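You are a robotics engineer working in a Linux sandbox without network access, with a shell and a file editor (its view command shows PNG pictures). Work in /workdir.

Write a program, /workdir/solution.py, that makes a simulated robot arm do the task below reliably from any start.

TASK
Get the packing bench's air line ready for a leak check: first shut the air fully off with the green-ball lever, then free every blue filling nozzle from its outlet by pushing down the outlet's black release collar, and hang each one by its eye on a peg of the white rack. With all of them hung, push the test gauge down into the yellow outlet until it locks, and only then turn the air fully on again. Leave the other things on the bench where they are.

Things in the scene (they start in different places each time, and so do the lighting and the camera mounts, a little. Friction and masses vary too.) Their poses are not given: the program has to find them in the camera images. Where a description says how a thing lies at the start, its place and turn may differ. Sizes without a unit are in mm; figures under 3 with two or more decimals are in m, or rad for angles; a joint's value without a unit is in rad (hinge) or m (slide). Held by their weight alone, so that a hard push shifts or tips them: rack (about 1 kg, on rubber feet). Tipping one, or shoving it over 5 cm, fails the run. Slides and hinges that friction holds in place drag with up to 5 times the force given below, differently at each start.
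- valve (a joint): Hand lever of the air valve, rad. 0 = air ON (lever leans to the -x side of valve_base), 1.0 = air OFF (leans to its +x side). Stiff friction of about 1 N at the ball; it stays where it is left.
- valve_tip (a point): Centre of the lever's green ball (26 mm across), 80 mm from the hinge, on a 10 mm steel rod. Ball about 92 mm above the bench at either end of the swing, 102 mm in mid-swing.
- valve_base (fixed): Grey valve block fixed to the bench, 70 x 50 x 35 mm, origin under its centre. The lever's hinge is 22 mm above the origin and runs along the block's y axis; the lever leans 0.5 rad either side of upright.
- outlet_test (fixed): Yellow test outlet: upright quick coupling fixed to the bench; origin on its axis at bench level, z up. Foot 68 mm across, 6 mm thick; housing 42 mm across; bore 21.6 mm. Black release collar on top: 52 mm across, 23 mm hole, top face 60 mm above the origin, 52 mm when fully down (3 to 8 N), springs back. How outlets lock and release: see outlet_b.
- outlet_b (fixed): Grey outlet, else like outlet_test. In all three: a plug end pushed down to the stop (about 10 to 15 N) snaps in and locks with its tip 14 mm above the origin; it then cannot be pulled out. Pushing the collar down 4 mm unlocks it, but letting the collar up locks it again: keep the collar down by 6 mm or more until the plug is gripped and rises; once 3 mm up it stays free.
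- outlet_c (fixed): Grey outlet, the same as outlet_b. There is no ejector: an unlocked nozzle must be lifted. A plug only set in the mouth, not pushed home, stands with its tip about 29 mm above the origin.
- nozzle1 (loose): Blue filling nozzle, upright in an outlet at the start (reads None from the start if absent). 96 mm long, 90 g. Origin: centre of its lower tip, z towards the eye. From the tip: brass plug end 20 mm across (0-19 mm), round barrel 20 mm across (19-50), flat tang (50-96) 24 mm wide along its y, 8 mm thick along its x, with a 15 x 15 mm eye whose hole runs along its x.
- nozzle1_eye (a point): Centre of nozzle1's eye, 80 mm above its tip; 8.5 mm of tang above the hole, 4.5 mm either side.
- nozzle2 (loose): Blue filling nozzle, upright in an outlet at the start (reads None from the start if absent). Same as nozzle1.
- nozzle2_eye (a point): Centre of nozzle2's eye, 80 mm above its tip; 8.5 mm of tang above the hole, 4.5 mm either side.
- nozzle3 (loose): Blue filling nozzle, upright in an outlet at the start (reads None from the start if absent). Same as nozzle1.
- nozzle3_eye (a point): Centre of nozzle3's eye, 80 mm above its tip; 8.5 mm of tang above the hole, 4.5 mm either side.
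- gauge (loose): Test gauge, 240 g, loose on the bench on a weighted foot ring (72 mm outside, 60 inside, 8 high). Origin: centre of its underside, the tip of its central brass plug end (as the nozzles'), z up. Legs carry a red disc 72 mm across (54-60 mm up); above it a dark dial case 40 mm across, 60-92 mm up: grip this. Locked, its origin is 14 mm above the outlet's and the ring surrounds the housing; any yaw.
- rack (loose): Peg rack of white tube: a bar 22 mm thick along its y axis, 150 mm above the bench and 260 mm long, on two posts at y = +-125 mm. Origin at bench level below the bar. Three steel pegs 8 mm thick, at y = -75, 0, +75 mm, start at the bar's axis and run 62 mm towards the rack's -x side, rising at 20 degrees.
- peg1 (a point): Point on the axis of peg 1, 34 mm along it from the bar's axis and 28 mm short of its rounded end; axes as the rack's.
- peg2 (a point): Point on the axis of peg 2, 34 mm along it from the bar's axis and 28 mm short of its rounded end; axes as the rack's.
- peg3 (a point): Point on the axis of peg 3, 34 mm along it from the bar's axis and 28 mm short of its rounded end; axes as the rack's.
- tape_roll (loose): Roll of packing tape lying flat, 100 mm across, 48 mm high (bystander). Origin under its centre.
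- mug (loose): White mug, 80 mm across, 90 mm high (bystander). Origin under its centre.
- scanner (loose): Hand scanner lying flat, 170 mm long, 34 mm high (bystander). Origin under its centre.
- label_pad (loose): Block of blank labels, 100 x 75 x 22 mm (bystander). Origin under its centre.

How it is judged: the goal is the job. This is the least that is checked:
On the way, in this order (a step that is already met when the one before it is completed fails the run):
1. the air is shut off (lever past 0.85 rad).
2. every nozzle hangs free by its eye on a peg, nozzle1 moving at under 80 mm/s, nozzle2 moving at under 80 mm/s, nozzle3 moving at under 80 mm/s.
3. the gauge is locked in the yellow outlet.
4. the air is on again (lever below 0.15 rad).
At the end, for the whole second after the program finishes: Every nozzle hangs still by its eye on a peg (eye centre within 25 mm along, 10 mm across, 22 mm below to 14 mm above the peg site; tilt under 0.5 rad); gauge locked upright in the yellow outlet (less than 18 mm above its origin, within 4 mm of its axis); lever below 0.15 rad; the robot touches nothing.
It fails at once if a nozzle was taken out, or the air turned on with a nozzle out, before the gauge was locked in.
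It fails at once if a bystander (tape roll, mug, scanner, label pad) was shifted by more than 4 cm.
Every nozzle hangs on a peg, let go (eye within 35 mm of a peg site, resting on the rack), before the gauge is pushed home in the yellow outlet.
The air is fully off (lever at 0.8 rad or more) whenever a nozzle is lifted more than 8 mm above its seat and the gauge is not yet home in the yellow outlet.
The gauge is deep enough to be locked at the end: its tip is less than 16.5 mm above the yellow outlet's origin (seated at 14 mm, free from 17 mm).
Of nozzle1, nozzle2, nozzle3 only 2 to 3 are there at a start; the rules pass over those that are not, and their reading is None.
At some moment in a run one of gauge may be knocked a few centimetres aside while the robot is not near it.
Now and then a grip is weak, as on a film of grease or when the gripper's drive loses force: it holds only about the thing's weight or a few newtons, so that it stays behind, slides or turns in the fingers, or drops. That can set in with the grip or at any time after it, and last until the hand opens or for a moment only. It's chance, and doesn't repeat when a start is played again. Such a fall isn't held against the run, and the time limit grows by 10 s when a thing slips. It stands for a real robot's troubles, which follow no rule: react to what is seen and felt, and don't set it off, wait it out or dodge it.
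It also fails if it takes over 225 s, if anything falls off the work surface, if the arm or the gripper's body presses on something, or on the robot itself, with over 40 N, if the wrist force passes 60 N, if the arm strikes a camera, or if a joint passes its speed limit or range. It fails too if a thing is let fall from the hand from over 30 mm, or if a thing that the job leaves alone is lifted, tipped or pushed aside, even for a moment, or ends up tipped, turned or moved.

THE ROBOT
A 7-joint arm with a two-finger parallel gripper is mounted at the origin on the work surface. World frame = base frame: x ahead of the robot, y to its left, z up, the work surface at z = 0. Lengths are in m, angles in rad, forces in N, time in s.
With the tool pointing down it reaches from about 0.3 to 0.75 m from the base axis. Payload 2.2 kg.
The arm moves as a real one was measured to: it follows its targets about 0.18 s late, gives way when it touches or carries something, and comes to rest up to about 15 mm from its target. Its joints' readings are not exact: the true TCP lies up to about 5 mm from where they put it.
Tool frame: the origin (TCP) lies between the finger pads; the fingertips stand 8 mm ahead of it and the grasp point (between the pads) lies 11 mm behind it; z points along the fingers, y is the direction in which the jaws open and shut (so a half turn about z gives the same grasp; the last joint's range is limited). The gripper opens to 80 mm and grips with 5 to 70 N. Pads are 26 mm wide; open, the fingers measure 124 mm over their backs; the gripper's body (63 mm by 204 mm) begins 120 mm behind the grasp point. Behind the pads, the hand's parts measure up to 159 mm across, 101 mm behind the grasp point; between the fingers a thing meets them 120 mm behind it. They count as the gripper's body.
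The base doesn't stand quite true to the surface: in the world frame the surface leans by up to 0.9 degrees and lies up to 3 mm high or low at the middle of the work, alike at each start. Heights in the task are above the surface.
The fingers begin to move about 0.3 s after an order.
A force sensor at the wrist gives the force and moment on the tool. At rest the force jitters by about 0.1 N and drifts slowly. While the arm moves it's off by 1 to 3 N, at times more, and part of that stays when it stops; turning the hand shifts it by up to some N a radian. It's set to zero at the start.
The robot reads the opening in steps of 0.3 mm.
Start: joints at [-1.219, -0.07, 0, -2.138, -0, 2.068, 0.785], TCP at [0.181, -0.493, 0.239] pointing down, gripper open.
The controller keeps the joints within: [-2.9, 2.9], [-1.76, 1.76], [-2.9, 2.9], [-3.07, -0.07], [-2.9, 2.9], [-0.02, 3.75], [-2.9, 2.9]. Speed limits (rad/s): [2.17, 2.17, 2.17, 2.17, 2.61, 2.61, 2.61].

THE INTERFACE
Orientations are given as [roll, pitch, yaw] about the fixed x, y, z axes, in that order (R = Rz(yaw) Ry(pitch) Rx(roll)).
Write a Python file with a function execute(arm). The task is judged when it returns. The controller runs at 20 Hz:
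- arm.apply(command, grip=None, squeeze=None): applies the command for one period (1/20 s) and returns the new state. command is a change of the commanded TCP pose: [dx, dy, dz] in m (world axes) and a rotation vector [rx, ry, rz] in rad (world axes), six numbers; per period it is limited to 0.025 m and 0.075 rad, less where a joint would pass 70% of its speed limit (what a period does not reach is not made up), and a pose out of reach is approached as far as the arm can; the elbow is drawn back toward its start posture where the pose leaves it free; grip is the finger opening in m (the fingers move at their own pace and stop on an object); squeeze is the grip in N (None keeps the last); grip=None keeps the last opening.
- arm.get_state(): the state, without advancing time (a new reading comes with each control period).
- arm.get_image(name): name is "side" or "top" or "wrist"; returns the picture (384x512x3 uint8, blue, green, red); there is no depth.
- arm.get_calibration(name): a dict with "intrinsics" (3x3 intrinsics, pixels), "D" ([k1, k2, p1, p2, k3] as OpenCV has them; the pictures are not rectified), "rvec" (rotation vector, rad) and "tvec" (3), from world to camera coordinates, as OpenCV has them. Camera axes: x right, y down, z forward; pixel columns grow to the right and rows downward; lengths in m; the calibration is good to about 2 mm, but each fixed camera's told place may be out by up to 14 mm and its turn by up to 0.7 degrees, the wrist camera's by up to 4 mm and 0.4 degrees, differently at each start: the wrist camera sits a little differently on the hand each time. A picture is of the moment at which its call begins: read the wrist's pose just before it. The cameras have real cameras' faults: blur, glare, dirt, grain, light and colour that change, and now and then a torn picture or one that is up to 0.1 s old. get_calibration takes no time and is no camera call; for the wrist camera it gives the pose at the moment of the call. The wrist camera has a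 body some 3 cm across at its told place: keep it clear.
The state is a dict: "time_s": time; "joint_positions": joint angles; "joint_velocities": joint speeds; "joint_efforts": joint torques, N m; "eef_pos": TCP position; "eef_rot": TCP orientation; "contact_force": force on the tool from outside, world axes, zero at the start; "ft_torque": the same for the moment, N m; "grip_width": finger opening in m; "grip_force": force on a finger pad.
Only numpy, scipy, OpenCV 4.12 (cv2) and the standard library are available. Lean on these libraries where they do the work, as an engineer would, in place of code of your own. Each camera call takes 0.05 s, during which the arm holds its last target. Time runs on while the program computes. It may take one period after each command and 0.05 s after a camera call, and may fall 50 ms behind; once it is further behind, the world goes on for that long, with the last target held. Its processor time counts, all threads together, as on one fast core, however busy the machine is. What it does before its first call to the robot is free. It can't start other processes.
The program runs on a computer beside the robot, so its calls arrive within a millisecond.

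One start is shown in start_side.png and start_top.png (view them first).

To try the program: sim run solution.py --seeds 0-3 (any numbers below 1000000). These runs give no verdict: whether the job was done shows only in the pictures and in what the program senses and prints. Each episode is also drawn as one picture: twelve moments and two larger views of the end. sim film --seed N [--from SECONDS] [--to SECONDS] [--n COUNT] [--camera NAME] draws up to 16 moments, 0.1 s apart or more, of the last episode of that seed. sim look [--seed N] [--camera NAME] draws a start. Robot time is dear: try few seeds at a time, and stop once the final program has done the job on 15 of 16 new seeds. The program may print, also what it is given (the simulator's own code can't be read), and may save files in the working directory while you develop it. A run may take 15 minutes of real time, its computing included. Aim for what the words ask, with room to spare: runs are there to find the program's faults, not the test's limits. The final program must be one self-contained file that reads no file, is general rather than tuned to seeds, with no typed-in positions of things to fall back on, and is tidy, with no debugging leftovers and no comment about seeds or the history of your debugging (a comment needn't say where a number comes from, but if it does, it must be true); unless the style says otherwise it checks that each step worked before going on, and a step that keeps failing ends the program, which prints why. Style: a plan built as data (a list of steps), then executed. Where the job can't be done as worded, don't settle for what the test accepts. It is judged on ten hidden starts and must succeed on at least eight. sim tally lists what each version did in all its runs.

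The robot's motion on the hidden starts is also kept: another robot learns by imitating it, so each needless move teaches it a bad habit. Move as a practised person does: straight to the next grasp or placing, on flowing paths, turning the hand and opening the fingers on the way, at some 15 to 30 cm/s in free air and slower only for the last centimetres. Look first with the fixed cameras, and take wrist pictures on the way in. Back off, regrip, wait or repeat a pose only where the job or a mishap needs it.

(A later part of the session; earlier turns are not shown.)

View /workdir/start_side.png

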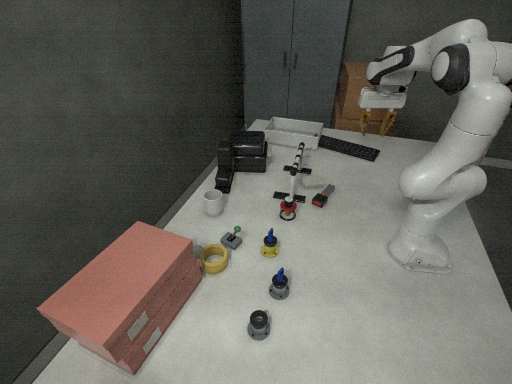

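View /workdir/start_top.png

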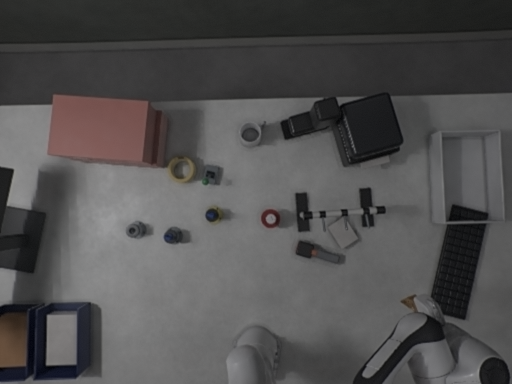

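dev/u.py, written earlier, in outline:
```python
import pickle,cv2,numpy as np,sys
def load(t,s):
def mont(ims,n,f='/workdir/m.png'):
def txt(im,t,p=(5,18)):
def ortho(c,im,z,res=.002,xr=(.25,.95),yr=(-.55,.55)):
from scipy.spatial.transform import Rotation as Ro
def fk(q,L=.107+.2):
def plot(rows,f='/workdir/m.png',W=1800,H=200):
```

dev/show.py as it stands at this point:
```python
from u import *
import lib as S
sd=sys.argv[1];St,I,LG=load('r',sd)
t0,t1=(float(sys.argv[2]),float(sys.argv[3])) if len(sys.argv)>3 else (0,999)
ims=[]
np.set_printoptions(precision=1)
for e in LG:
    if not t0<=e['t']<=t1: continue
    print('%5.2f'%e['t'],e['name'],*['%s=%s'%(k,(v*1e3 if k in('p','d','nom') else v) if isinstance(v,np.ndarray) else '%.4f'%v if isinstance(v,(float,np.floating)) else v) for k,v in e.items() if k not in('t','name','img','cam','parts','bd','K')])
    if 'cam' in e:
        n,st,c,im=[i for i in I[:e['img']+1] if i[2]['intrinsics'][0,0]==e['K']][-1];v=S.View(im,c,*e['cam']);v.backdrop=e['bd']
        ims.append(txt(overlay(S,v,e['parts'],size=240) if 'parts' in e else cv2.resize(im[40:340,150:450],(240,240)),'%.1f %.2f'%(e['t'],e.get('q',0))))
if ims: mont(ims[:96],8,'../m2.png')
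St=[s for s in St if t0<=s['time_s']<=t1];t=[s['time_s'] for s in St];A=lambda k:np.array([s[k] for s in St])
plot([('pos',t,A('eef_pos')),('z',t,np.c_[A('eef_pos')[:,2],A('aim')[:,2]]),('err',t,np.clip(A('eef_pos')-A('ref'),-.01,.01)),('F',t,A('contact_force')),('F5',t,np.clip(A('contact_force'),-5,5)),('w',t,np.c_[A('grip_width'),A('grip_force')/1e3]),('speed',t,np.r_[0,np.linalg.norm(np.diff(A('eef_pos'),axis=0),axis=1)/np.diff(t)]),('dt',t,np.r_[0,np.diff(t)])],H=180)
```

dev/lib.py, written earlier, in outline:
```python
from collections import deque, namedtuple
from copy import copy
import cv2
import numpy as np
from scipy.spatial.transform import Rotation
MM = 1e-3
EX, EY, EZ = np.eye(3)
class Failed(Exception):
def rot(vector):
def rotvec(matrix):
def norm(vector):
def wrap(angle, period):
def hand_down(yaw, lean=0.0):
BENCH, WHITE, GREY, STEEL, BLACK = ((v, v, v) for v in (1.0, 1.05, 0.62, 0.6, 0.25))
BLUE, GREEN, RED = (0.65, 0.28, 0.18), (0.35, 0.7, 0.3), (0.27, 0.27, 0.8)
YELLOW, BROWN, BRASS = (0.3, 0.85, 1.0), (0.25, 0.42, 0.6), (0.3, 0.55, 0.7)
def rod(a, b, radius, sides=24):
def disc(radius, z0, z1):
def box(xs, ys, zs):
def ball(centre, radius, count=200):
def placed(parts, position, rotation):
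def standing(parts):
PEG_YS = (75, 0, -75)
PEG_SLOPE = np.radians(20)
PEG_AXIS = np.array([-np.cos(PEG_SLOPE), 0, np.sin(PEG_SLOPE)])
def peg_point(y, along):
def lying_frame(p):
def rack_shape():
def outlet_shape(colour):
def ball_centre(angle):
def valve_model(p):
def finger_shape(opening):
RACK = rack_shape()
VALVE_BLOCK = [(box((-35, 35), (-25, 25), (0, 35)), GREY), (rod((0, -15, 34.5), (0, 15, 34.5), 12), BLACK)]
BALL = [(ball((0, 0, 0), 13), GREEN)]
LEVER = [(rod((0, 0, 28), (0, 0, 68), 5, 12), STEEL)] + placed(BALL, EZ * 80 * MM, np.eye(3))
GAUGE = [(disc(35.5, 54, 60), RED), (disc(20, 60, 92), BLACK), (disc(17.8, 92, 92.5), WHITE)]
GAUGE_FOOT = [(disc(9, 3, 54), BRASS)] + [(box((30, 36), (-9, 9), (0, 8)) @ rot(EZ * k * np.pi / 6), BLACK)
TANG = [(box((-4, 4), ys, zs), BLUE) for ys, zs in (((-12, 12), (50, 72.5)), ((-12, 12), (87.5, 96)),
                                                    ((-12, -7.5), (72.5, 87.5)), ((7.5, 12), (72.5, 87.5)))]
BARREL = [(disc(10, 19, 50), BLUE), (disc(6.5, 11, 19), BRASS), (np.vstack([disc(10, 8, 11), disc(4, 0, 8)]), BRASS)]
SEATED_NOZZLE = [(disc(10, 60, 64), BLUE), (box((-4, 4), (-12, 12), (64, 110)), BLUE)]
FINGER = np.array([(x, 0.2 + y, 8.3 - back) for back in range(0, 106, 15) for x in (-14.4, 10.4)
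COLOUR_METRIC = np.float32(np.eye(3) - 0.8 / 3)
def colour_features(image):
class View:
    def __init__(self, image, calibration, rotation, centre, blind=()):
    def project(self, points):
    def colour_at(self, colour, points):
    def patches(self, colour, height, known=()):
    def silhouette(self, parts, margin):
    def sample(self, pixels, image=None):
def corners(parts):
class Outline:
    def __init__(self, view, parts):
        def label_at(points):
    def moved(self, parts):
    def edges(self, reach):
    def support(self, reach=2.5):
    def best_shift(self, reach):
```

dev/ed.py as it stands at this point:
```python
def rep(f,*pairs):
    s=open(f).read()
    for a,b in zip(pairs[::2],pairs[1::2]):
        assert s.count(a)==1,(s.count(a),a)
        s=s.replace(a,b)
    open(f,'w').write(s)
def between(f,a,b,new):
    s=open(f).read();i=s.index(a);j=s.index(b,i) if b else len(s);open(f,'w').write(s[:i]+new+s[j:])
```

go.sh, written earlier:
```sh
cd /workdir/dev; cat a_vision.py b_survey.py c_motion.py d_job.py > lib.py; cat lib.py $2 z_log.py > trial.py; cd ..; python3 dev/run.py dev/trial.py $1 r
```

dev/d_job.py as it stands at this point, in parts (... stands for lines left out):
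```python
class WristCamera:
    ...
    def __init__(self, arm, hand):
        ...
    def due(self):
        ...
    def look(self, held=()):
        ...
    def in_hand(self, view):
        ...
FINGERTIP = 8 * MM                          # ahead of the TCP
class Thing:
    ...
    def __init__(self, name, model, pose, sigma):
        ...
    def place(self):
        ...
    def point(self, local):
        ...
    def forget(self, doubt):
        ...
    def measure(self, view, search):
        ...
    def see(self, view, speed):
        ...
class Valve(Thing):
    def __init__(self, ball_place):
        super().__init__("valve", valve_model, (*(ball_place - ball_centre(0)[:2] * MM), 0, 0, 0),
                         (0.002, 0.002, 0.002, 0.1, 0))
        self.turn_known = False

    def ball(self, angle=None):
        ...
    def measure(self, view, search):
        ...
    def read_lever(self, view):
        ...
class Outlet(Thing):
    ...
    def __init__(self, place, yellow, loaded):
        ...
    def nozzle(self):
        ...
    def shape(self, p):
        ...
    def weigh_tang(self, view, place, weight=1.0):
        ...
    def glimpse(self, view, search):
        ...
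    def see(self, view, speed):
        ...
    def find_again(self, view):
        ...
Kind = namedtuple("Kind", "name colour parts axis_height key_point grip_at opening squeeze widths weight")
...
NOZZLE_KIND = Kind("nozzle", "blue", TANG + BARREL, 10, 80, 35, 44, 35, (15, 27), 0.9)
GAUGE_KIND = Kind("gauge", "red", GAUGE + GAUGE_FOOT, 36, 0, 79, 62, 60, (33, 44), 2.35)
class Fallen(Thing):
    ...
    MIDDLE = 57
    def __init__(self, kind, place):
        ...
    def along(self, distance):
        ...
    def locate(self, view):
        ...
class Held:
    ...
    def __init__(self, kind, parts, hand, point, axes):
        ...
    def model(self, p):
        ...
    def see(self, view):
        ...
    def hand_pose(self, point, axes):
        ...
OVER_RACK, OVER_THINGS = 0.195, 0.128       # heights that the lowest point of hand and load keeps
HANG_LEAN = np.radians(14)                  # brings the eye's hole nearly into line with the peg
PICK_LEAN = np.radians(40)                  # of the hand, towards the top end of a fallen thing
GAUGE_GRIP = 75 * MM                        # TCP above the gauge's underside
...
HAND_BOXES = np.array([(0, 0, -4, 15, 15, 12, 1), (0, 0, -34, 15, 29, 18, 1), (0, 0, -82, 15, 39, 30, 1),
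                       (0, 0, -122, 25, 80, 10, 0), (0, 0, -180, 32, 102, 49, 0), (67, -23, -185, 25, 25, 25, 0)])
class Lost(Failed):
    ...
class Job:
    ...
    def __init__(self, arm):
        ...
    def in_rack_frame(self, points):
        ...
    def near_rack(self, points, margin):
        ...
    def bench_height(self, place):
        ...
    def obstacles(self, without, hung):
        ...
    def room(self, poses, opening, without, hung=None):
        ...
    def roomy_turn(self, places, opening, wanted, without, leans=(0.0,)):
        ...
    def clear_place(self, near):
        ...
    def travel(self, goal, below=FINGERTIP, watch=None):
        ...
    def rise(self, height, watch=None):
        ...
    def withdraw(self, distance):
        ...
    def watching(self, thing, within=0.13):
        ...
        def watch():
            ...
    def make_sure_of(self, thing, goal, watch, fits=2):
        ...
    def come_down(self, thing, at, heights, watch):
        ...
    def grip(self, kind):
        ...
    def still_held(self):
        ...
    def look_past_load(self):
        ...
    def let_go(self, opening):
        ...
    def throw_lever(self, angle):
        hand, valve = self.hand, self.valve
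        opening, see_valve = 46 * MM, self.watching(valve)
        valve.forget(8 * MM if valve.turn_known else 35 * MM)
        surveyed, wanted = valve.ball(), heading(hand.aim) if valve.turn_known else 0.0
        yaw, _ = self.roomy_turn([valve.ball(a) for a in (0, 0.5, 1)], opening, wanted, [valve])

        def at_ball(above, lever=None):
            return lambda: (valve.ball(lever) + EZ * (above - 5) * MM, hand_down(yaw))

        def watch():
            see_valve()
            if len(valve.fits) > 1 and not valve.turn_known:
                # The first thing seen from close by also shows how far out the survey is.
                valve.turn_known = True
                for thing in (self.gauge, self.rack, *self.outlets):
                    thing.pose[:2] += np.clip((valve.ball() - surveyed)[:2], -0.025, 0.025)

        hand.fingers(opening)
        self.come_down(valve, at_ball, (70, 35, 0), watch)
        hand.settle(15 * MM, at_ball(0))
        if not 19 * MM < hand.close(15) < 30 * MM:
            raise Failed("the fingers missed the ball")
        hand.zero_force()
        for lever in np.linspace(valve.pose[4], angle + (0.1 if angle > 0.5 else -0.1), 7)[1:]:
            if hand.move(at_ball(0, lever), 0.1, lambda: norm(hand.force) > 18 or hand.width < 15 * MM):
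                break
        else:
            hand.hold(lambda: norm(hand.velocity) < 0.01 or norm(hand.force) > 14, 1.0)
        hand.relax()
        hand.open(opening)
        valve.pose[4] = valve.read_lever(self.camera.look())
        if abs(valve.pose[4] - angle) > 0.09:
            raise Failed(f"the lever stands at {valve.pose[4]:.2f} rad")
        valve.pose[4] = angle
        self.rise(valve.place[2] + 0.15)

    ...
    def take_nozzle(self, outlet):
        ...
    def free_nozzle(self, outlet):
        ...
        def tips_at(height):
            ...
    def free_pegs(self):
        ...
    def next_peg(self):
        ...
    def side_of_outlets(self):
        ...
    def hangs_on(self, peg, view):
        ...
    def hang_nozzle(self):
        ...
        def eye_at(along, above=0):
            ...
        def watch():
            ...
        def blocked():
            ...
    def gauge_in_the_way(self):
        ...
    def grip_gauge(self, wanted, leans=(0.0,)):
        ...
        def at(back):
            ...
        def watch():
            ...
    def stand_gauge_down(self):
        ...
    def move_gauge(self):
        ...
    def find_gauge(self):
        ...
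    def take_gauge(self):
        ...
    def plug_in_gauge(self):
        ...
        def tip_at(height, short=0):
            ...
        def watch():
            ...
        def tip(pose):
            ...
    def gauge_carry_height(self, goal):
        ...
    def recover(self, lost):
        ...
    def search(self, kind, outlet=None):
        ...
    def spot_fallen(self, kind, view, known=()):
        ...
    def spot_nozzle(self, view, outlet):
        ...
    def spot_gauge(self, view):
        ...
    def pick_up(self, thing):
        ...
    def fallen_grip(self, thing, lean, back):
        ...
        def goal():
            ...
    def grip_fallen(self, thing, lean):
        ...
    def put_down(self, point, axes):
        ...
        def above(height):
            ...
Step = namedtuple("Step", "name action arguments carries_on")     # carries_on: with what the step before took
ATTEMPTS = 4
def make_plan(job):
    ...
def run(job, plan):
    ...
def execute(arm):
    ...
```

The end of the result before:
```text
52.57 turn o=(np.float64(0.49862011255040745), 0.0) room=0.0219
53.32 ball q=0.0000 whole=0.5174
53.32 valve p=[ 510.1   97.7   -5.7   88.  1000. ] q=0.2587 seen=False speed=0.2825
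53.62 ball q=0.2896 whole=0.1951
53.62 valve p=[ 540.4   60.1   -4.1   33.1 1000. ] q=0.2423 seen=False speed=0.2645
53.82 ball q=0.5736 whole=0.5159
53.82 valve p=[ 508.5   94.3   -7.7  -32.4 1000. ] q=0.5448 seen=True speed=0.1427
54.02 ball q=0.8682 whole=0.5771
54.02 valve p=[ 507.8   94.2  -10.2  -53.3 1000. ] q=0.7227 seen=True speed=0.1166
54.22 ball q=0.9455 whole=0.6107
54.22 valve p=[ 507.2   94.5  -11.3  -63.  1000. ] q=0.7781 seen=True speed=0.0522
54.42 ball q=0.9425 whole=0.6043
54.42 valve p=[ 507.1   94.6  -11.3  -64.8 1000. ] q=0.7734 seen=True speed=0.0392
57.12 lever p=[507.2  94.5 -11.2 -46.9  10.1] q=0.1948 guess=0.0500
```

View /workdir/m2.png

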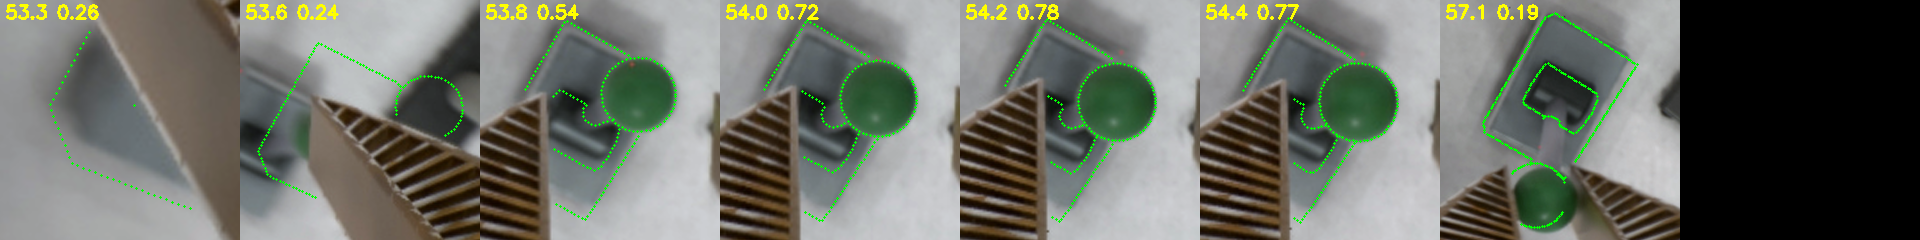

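```bash
cd /workdir/dev; python3 - <<'E'
from u import *
np.set_printoptions(precision=1)
for sd in (4,14,19):
    St,I,LG=load('r',sd)
    print(sd)
    for e in LG:
        if e['name'] in('valve','lever') : print('  %.1f'%e['t'],e['name'],e['p']*1e3,round(e['q'],2),e.get('guess',''))
    for n in ('grey outlet','yellow outlet','rack','gauge'):
        print(n,[round(e['p'][2]*1e3,1) for e in LG if e['name']==n and e['seen']])
E
python3 show.py 4 0 7 >/dev/null; cp ../m2.png a.png; python3 show.py 19 0 7 >/dev/null;cp ../m2.png b.png; python3 show.py 19 31.9 40 >/dev/null; python3 -c "
import cv2,numpy as np
cv2.imwrite('../m2.png',np.vstack([cv2.imread(f) for f in('a.png','b.png','../m2.png')]))"
```

View /workdir/m2.png

```text
4
  3.0 valve [508.1  92.6  -1.6 -41.    0. ] 0.59 
  3.2 valve [508.9  94.4  -3.4  -4.7   0. ] 0.52 
  3.5 valve [509.7  96.7  -4.6  57.1   0. ] 0.63 
  3.7 valve [509.4  95.7  -4.6  29.4   0. ] 0.67 
  3.9 valve [508.9  95.9  -4.7  28.2   0. ] 0.74 
  6.5 lever [509.4  95.9  -4.6   3.7 993.3] 0.48 1.0000000000000002
  53.3 valve [ 510.1   97.7   -5.7   88.  1000. ] 0.26 
  53.6 valve [ 540.4   60.1   -4.1   33.1 1000. ] 0.24 
  53.8 valve [ 508.5   94.3   -7.7  -32.4 1000. ] 0.54 
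  54.0 valve [ 507.8   94.2  -10.2  -53.3 1000. ] 0.72 
  54.2 valve [ 507.2   94.5  -11.3  -63.  1000. ] 0.78 
  54.4 valve [ 507.1   94.6  -11.3  -64.8 1000. ] 0.77 
  57.1 lever [507.2  94.5 -11.2 -46.9  10.1] 0.19 0.05000000000000002
grey outlet [np.float64(-4.8), np.float64(-5.7), np.float64(-6.3), np.float64(-5.6), np.float64(-5.7), np.float64(-5.2), np.float64(-5.0), np.float64(-4.8), np.float64(-5.2), np.float64(-3.6), np.float64(-2.4), np.float64(-1.2)]
yellow outlet [np.float64(-7.5), np.float64(-7.4), np.float64(-7.9), np.float64(-4.9), np.float64(-3.6), np.float64(-3.0), np.float64(-1.9), np.float64(-1.9), np.float64(-1.9), np.float64(-1.9), np.float64(-1.9), np.float64(-1.9)]
rack [np.float64(-3.9), np.float64(-3.6), np.float64(-3.7), np.float64(-3.7), np.float64(-3.9), np.float64(-3.2), np.float64(-4.8), np.float64(-4.7), np.float64(-4.7), np.float64(-4.6), np.float64(-4.7), np.float64(-4.7), np.float64(-5.3), np.float64(-5.6), np.float64(-5.4), np.float64(-5.4), np.float64(-5.6), np.float64(-5.6)]
gauge [np.float64(-1.2), np.float64(-6.1), np.float64(-9.3), np.float64(-7.5), np.float64(-8.4), np.float64(-7.8), np.float64(-7.9), np.float64(-10.0), np.float64(-12.1), np.float64(-10.4), np.float64(-10.5), np.float64(-10.7), np.float64(-10.7)]
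14
  3.3 valve [619.2 100.5  -1.2 248.3   0. ] 0.55 
  3.5 valve [618.6 102.   -2.8 274.8   0. ] 0.58 
  3.9 valve [615.9 102.8  -9.8 291.7   0. ] 0.83 
  4.0 valve [615.4 103.5  -8.3 294.8   0. ] 0.82 
  6.7 lever [615.9 102.8  -8.5 280.2 933.4] 0.87 0.9500000000000003
  47.9 valve [ 617.3  100.4   -6.7  254.1 1000. ] 0.62 
  48.1 valve [ 616.    99.5   -5.6  275.8 1000. ] 0.7 
  48.4 valve [ 613.   100.7   -8.5  218.  1000. ] 0.66 
  48.6 valve [ 613.    99.5   -9.6  223.9 1000. ] 0.72 
  48.8 valve [ 612.3   99.4   -9.5  223.7 1000. ] 0.76 
  49.0 valve [ 611.9  100.    -9.1  218.  1000. ] 0.78 
  51.8 lever [612.3  99.5  -8.  286.2  -8.8] 0.97 1.3877787807814457e-17
grey outlet [np.float64(-7.3), np.float64(-6.1), np.float64(-5.9), np.float64(-5.8), np.float64(-7.2), np.float64(-5.7), np.float64(-5.6), np.float64(-5.8), np.float64(-5.0), np.float64(-4.6), np.float64(-5.3), np.float64(-4.9), np.float64(-3.0), np.float64(-2.2)]
yellow outlet [np.float64(-2.6), np.float64(-2.6), np.float64(-2.6), np.float64(-2.6), np.float64(-2.6)]
rack [np.float64(-2.7), np.float64(-2.9), np.float64(-2.9), np.float64(-2.7), np.float64(-2.8), np.float64(-2.8), np.float64(-3.1), np.float64(-3.7), np.float64(-3.7), np.float64(-3.7), np.float64(-3.8), np.float64(-3.9)]
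gauge [np.float64(-1.0), np.float64(-2.3), np.float64(-5.8), np.float64(-6.4), np.float64(-7.9), np.float64(-8.3), np.float64(-7.5), np.float64(-6.1), np.float64(-5.1), np.float64(-3.8), np.float64(-3.7), np.float64(-3.0), np.float64(-2.8), np.float64(-2.9), np.float64(-10.3), np.float64(-11.0), np.float64(-7.3), np.float64(-7.1), np.float64(-6.6), np.float64(-6.9), np.float64(-7.5)]
19
  3.3 valve [ 642.7   71.6   -0.2 -339.8    0. ] 0.6 
  3.5 valve [ 643.9   76.4   -2.8 -215.8    0. ] 0.59 
  3.7 valve [ 643.8   76.3   -6.2 -233.8    0. ] 0.69 
  3.9 valve [ 643.2   76.3   -5.1 -240.3    0. ] 0.78 
  4.1 valve [ 642.6   77.1   -5.  -229.5    0. ] 0.79 
  6.7 lever [ 643.2   76.3   -5.4 -282.5  943.4] 0.69 0.9500000000000003
  32.5 valve [ 582.4   58.5   -4.5 -201.1 1000. ] 0.23 
  32.9 valve [ 641.7   70.9   -6.2 -262.8 1000. ] 0.56 
  33.1 valve [ 640.9   70.3   -8.3 -270.  1000. ] 0.68 
  33.4 valve [ 640.2   70.   -12.1 -287.6 1000. ] 0.8 
  33.5 valve [ 640.    70.3  -12.  -291.1 1000. ] 0.78 
  36.2 lever [ 640.2   70.3  -10.7 -242.5   47.9] 0.86 0.05000000000000002
grey outlet [np.float64(-2.9), np.float64(-3.3), np.float64(-2.2), np.float64(-1.9)]
yellow outlet [np.float64(-5.7), np.float64(-6.3), np.float64(-5.6), np.float64(-5.0), np.float64(-2.2), np.float64(-3.5), np.float64(-3.5), np.float64(-3.5), np.float64(-3.5)]
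rack [np.float64(-2.3), np.float64(-2.5), np.float64(-2.6), np.float64(-2.4), np.float64(-2.6), np.float64(-3.6), np.float64(-3.5), np.float64(-3.3), np.float64(-3.2), np.float64(-3.3)]
gauge [np.float64(-8.7), np.float64(-9.6), np.float64(-10.4), np.float64(-8.8), np.float64(-7.2), np.float64(-7.3), np.float64(-6.4)]
```

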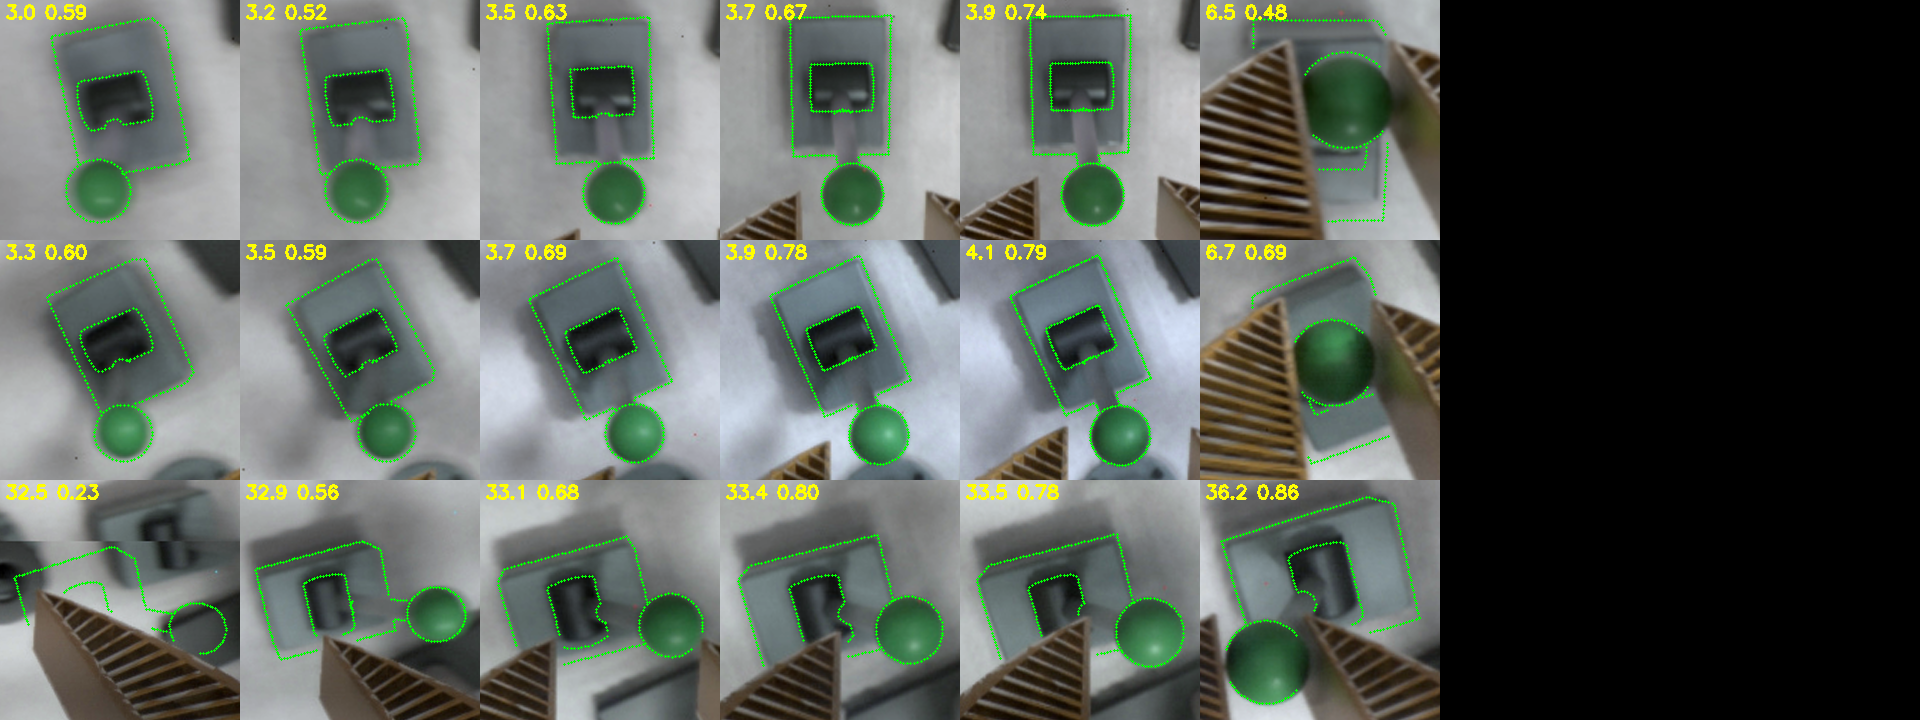

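```bash
cd /workdir/dev; python3 - <<'E'
from u import *
import lib as S
np.set_printoptions(precision=1)
for sd in (4,14,19):
    St,I,LG=load('r',sd)
    for e in LG:
        if e['name']=='lever':
            R=S.rot(S.EZ*e['p'][3]);print(sd,e['p'][4].round(2))
            for s in [s for s in St if e['t']-2<s['time_s']<e['t']][::3]:
                print('   %.2f'%s['time_s'],(s['eef_pos']-e['p'][:3])@R*1e3,(s['aim']-e['p'][:3])@R*1e3,s['contact_force']@R,round(s['grip_width']*1e3,1))
E
```

```text
4 0.99
   4.52 [-38.2  -1.1  86.6] [-38.3  -1.   87.2] [ 1.  -0.  -0.1] 35.2
   4.67 [-37.8   0.2  87.3] [-38.3  -1.   87.2] [ 3.3 -6.3 -0.8] 22.6
   4.82 [-37.8  -0.5  87.2] [-33.8  -0.9  89.2] [1.1 1.5 2.2] 22.6
   4.97 [-37.5  -0.4  87.4] [-20.   -0.5  94.1] [-0.7  0.5 -1.8] 22.6
   5.12 [-34.7  -0.5  88.8] [-5.6 -0.1 96.5] [-2.4  0.3 -1.8] 22.6
   5.27 [-23.5  -0.5  93.2] [ 8.9  0.2 96.2] [-1.9  0.1  0.4] 22.6
   5.42 [-9.1 -0.4 96.3] [23.2  0.6 93.2] [-3.2  0.3  0.5] 22.6
   5.57 [ 6.9 -0.2 96.6] [36.7  0.9 87.7] [-1.5  0.5  2.8] 22.6
   5.72 [21.9  0.  93.9] [45.2  1.2 83. ] [-1.3 -1.3  4.1] 22.6
   5.87 [35.5  0.3 88.8] [45.2  1.2 83. ] [-0.9 -1.   2.9] 22.6
   6.02 [40.3  0.4 86.1] [45.2  1.2 83. ] [-4.8 -1.3  5.2] 22.6
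   6.17 [40.   0.3 86.2] [40.3  0.4 86.1] [-0.7 -0.1  1.2] 22.6
   6.32 [40.   0.3 86.2] [40.3  0.4 86.1] [-0.7 -0.1  3.2] 22.6
4 0.01
   55.17 [38.8  1.6 87.1] [38.3 -0.6 87. ] [1.3 2.6 1.1] 21.2
   55.32 [38.8  1.6 87.2] [29.2 -0.5 91. ] [0.7 2.4 1.1] 21.2
   55.47 [37.9  1.6 87.6] [15.2 -0.2 95.1] [ 3.9  2.4 -1.1] 21.2
   55.62 [32.5  1.3 90.2] [ 0.6 -0.  96.5] [ 5.4  2.5 -1.6] 21.2
   55.77 [21.2  0.6 94.4] [-13.9   0.2  95.3] [ 6.5  1.  -2.2] 21.2
   55.92 [ 6.8 -0.3 97.1] [-28.    0.5  91.5] [ 6.1 -0.2 -0.7] 21.2
   56.07 [-7.3 -1.2 97.1] [-41.1   0.7  85.1] [ 6.7 -1.1  0.8] 21.2
   56.22 [-20.5  -1.9  94.8] [-45.2   0.7  82.9] [ 7.2 -3.8  1.9] 21.2
   56.37 [-31.   -2.4  91.2] [-45.2   0.7  82.9] [ 5.4 -3.6  3.3] 21.2
   56.52 [-36.6  -2.7  88.5] [-45.2   0.7  82.9] [ 4.3 -4.4  4.4] 21.2
   56.67 [-37.8  -2.8  87.7] [-45.2   0.7  82.9] [ 3.7 -5.3  6.5] 21.2
   56.82 [-37.4  -3.1  88. ] [-37.8  -2.8  87.7] [ 0.9 -1.1  3.1] 21.2
   56.97 [-37.4  -3.1  88. ] [-37.8  -2.8  87.7] [ 1.  -1.1  2.9] 21.2
14 0.93
   4.70 [-37.5   0.7  87. ] [-38.4  -0.4  87.4] [-0.1  0.6 -0.2] 35.2
   4.85 [-36.9   1.6  87.5] [-38.4  -0.4  87.4] [ 0.1 -6.4 -0.9] 22.6
   5.00 [-37.1   0.9  87.5] [-33.8  -0.4  89.4] [1.6 1.4 0.2] 22.6
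   5.15 [-36.8   0.8  87.6] [-20.   -0.2  94.3] [-1.2  2.3 -0.6] 22.6
   5.30 [-35.    0.6  88.4] [-5.6 -0.1 96.7] [-4.2  1.9 -2.8] 22.6
   5.45 [-25.    0.3  92. ] [ 8.9  0.1 96.4] [-5.8  1.4 -1.4] 22.6
   5.60 [-11.2  -0.   94.7] [23.2  0.3 93.4] [-3.4  1.1 -1.1] 22.6
   5.75 [ 4.5 -0.3 94.8] [36.7  0.4 87.9] [-3.7  2.4  0.8] 22.6
   5.90 [19.1 -0.4 92.2] [45.2  0.5 83.2] [-3.7  2.6 -0.7] 22.6
   6.05 [31.9 -0.5 87.4] [45.2  0.5 83.2] [-3.3  0.7  2.1] 22.6
   6.20 [36.4 -0.5 85.1] [45.2  0.5 83.2] [-4.6  0.2 -0.1] 22.6
   6.35 [36.1 -0.5 84.9] [36.4 -0.5 85.1] [-3.4  0.9  2. ] 22.6
   6.50 [36.1 -0.6 84.9] [36.4 -0.5 85.1] [-2.7 -0.1  2.5] 22.6
14 -0.01
   49.80 [38.7 -0.2 85.6] [38.3 -2.4 85.7] [-1.7 -0.3  1.4] 22.6
   49.95 [38.7 -0.3 85.6] [33.7 -2.1 87.7] [-1.1  1.1  0.8] 22.6
   50.10 [38.3 -0.3 85.7] [20.  -1.3 92.7] [ 3.3  0.7 -1.3] 22.6
   50.25 [35.3 -0.2 87.2] [ 5.6 -0.4 95. ] [ 5.5  0.7 -1.8] 22.6
   50.40 [24.6 -0.1 91.7] [-8.9  0.6 94.7] [ 5.2 -0.7 -2.4] 22.6
   50.55 [ 9.6 -0.  95.1] [-23.2   1.5  91.8] [ 5.5 -0.9 -2.2] 22.6
   50.70 [-4.9  0.1 95.6] [-36.7   2.3  86.3] [ 4.6 -1.1 -0.6] 22.6
   50.85 [-18.4   0.3  93.7] [-45.1   2.8  81.6] [ 4.5 -2.4  0.9] 22.6
   51.00 [-30.4   0.5  89.9] [-45.1   2.8  81.6] [ 3.5 -2.6  1.5] 22.6
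   51.15 [-37.6   0.7  86.6] [-45.1   2.8  81.6] [ 3.6 -3.3  1.9] 22.6
   51.30 [-39.6   0.7  85.5] [-45.1   2.8  81.6] [ 4.7 -3.4  3.4] 22.6
   51.45 [-39.3   0.5  85.8] [-39.6   0.7  85.5] [ 1.8 -1.7  0.7] 22.6
   51.60 [-39.2   0.5  85.8] [-39.6   0.7  85.5] [ 1.7 -2.   0.6] 22.6
19 0.94
   4.75 [-37.9  -0.3  87. ] [-38.3  -1.9  87.6] [-0.5  0.4  0.2] 35.2
   4.90 [-36.9  -2.   87.4] [-38.3  -1.9  87.6] [ 1.2 -1.8  0.2] 22.6
   5.05 [-37.   -2.2  87.4] [-33.7  -1.6  89.6] [ 1.9  0.1 -0.7] 22.6
   5.20 [-36.7  -2.2  87.5] [-20.   -1.   94.5] [-1.8  0.  -1.2] 22.6
   5.35 [-33.7  -2.5  88.8] [-5.6 -0.3 96.9] [-3.4  1.2 -1.9] 22.6
   5.50 [-22.9  -2.5  92.7] [ 8.9  0.4 96.6] [-4.   1.5 -1.8] 22.6
   5.65 [-8.8 -2.4 95.4] [23.2  1.1 93.6] [-4.8  0.6 -0.3] 22.6
   5.80 [ 6.8 -2.2 95.5] [36.7  1.8 88.1] [-5.2  0.7  1.2] 22.6
   5.95 [21.3 -2.  92.9] [45.1  2.2 83.4] [-4.2  0.3  2.1] 22.6
   6.10 [34.1 -1.7 88.1] [45.1  2.2 83.4] [-2.7 -0.7  0.5] 22.6
   6.25 [38.7 -1.6 85.6] [45.1  2.2 83.4] [-3.4 -2.  -0.8] 22.6
   6.40 [38.6 -1.8 85.4] [38.7 -1.6 85.6] [-2.4 -0.7  1.9] 22.6
   6.55 [38.5 -1.8 85.4] [38.7 -1.6 85.6] [-1.9 -1.4  2.4] 22.6
19 0.05
   34.25 [37.5 -0.9 85.2] [38.3 -1.7 85.9] [-0.2 -0.2 -0.2] 35.2
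   34.40 [35.2 -0.5 85.1] [38.3 -1.7 85.9] [-1.6  1.1  0.1] 25.0
   34.55 [35.2 -0.4 85.1] [29.1 -1.3 89.9] [-1.8  0.4  0.4] 25.0
   34.70 [33.7 -0.6 86.3] [15.1 -0.7 94. ] [-1.   0.5  0.7] 24.1
   34.85 [27.7 -0.5 90. ] [ 0.6 -0.  95.4] [ 2.7  0.1 -2.9] 22.6
   35.00 [20.9 -0.3 93. ] [-13.9   0.6  94.2] [ 5.  -0.4 -1.2] 22.6
   35.15 [ 7.7 -0.1 97.2] [-27.9   1.3  90.4] [ 5.4 -1.1  1.4] 22.6
   35.30 [-7.6  0.2 98.9] [-41.1   1.9  84. ] [ 4.  -2.   2.8] 22.6
   35.45 [-22.    0.5  95.4] [-45.1   2.   81.8] [ 4.1 -2.9  3.9] 22.6
   35.60 [-33.5   1.   90. ] [-45.1   2.   81.8] [ 3.7 -3.5  5.5] 22.6
   35.75 [-35.7   1.2  89.2] [-45.1   2.   81.8] [ 4.8 -3.1  5.9] 22.6
   35.90 [-35.6   1.2  89.4] [-35.7   1.2  89.2] [ 1.7 -1.7  1.4] 22.6
   36.05 [-35.2   1.2  89.5] [-35.7   1.2  89.2] [ 0.9 -2.2  1.4] 22.6
```

```bash
cd /workdir/dev; python3 - <<'E'
from ed import *
f='d_job.py'
rep(f,'(0.002, 0.002, 0.002, 0.1, 0))','(0.002, 0.002, 0.001, 0.1, 0))',
'''        for lever in np.linspace(valve.pose[4], angle + (0.1 if angle > 0.5 else -0.1), 7)[1:]:''',
'''        # The aim runs past the end of the swing, so that the yielding arm brings the lever to its stop.
        for lever in np.linspace(valve.pose[4], angle + (0.2 if angle > 0.5 else -0.2), 8)[1:]:''',
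'norm(hand.force) > 14, 1.0)','norm(hand.force) > 12, 1.0)','angle) > 0.09','angle) > 0.11',
'''        surveyed, wanted = valve.ball()''','''        valve.pose[2] = self.bench_height(valve.place)
        surveyed, wanted = valve.ball()''')
E
cat inj1.py; cat > inj2.py <<'E'

# ---- dev: fault injection (the fingers are opened on purpose)
def drop(hand, secs=0.9, opening=0.05):
    o, s = hand.opening, hand.squeeze
    hand.fingers(opening); t = hand.time
    hand.hold(lambda: hand.time > t + secs, 3)
    hand.fingers(o, s); t = hand.time
    hand.hold(lambda: hand.time > t + 1.2, 3)
N = {'grip': 0, 'hang': 0, 'plug': 0}
_grip, _hang, _plug = Job.grip, Job.hang_nozzle, Job.plug_in_gauge
def grip(self, kind):
    _grip(self, kind); N['grip'] += 1; hand = self.hand
    if N['grip'] == 1:      # nozzle stays behind, locked again
        hand.fingers(0.04); t = hand.time; hand.hold(lambda: hand.time > t + .7, 3)
        up = (hand.p + EZ * .07, hand.R); hand.move(lambda: up, BRISK); hand.settle(.005); hand.close(30)
        raise Lost('inj stay')
    if N['grip'] == 2:      # nozzle lifted 20 mm and dropped back
        up = (hand.p + EZ * .022, hand.R); hand.move(lambda: up, BRISK); hand.settle(.004); drop(hand)
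def hang(self):
    N['hang'] += 1; hand = self.hand
    if N['hang'] == 2:      # dropped near its outlet
        spot = self.clear_place(hand.p); g = (spot + EZ * .2, hand.R); self.travel(lambda: g)
        g = (spot + EZ * .075, hand.R @ rot(EY * .1)); hand.move(lambda: g, FAST); hand.settle(.005); drop(hand)
    _hang(self)
def plug(self):
    N['plug'] += 1; hand = self.hand
    if N['plug'] == 1:
        g = (hand.p + EZ * .02 + EX * .015, hand.R); hand.move(lambda: g, FAST); hand.settle(.005); drop(hand, opening=.07)
    _plug(self)
Job.grip, Job.hang_nozzle, Job.plug_in_gauge = grip, hang, plug
E
bash go.sh 20 inj2.py
```

```text

def execute(arm):
    job=Job(arm);h=job.hand
    job.throw_lever(1.0)
    def snap(n):
        log(n,view=job.camera.look())
    for k,o in enumerate(sorted(job.loaded,key=lambda o:o is not job.yellow)[:2]):
        job.free_nozzle(o)
        g=(job.rack.point((-150,0,175)),hand_down(0));t0=h.time
        h.move(lambda:g,FAST,lambda:h.time>t0+.35+.3*k);h.fingers(.04);t0=h.time
        h.move(lambda:g,FAST,lambda:h.time>t0+.45);g=(np.r_[h.aim[0][:2]-[.03,0],.26],hand_down(0));h.fingers(.08)
        h.move(lambda:g,FAST);h.hold(lambda:False,1.);snap('drop');h.hold(lambda:False,1.);snap('drop')
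        if k==0:
            g=(job.rack.point((-95,75,150)),hand_down(job.rack.pose[3],HANG_LEAN));job.travel(lambda:g,margin=0);h.settle(.003);snap('rack');job.rise(.21)
    job.take_gauge();o=job.yellow
    R=h.R.copy();job.rise(h.p[2]+.13)
    g=(o.place+EZ*.175-R[:,0]*.05,R);h.move(lambda:g,FAST);o.forget(.02);w=job.watching(o)
    g=(o.place+EZ*.155-R[:,0]*.06,R);h.move(lambda:g,BRISK,w);h.hold(lambda:False,.8,watch=w)
    for d in ((3.,0),(0,3.),(-4.5,0),(0,-4.5)):
        at=lambda z:(lambda:(o.place+EZ*z*MM+R@np.r_[d,0]*MM-R@job.held[:3],R))
        h.move(at(72),BRISK);h.settle(.0015);h.zero_force();m0=h.state['ft_torque'];h.push_limit=10;h.move(at(36),SLOW*.8);h.hold(lambda:False,.7)
        print(d,R.T@(h.p+h.R@job.held[:3]-o.place)*1e3,R.T@h.force,R.T@(h.state['ft_torque']-m0));h.relax();job.rise(o.place[2]+.15)
    job.rise(.175);g=(np.array([.4,-.05,.175]),R);t0=h.time;h.move(lambda:g,FAST,lambda:h.time>t0+.4);h.fingers(.07);t0=h.time;h.move(lambda:g,FAST,lambda:h.time>t0+.45)
    g=(np.r_[h.aim[0][:2],.28],R);h.move(lambda:g,FAST);h.hold(lambda:False,1.);snap('gdrop')
seed 20: ran (59.5 s, 0.2 s of it while the program computed)
  peaks (forces smoothed over 0.04 s; joint_speed as a share of its limit): {'wrist_N': 20.08, 'joint_speed': 0.53}
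  printed:
      0.0 s  shut the air off
      6.9 s  take the nozzle of the grey outlet
     13.6 s    failed: inj stay
     14.2 s  take the nozzle of the grey outlet
     20.3 s  hang the nozzle
     23.5 s    failed: the eye did not go onto the peg
     23.5 s  hang the nozzle
     28.2 s    failed: the nozzle slipped out of the fingers
     28.9 s  take the nozzle of the grey outlet
     36.0 s    failed: the fingers missed the nozzle
     37.2 s  take the nozzle of the grey outlet
     46.7 s    failed: the fingers missed the nozzle
     47.9 s  take the nozzle of the grey outlet
     56.9 s    failed: the fingers missed the nozzle
    stopped: 'take the nozzle of the grey outlet' failed 4 times; the last time, the fingers missed the nozzle
    ID 8f05bb5f
seed 20 drawn, picture: /workdir/pics/film_47_20.png
1 run
```

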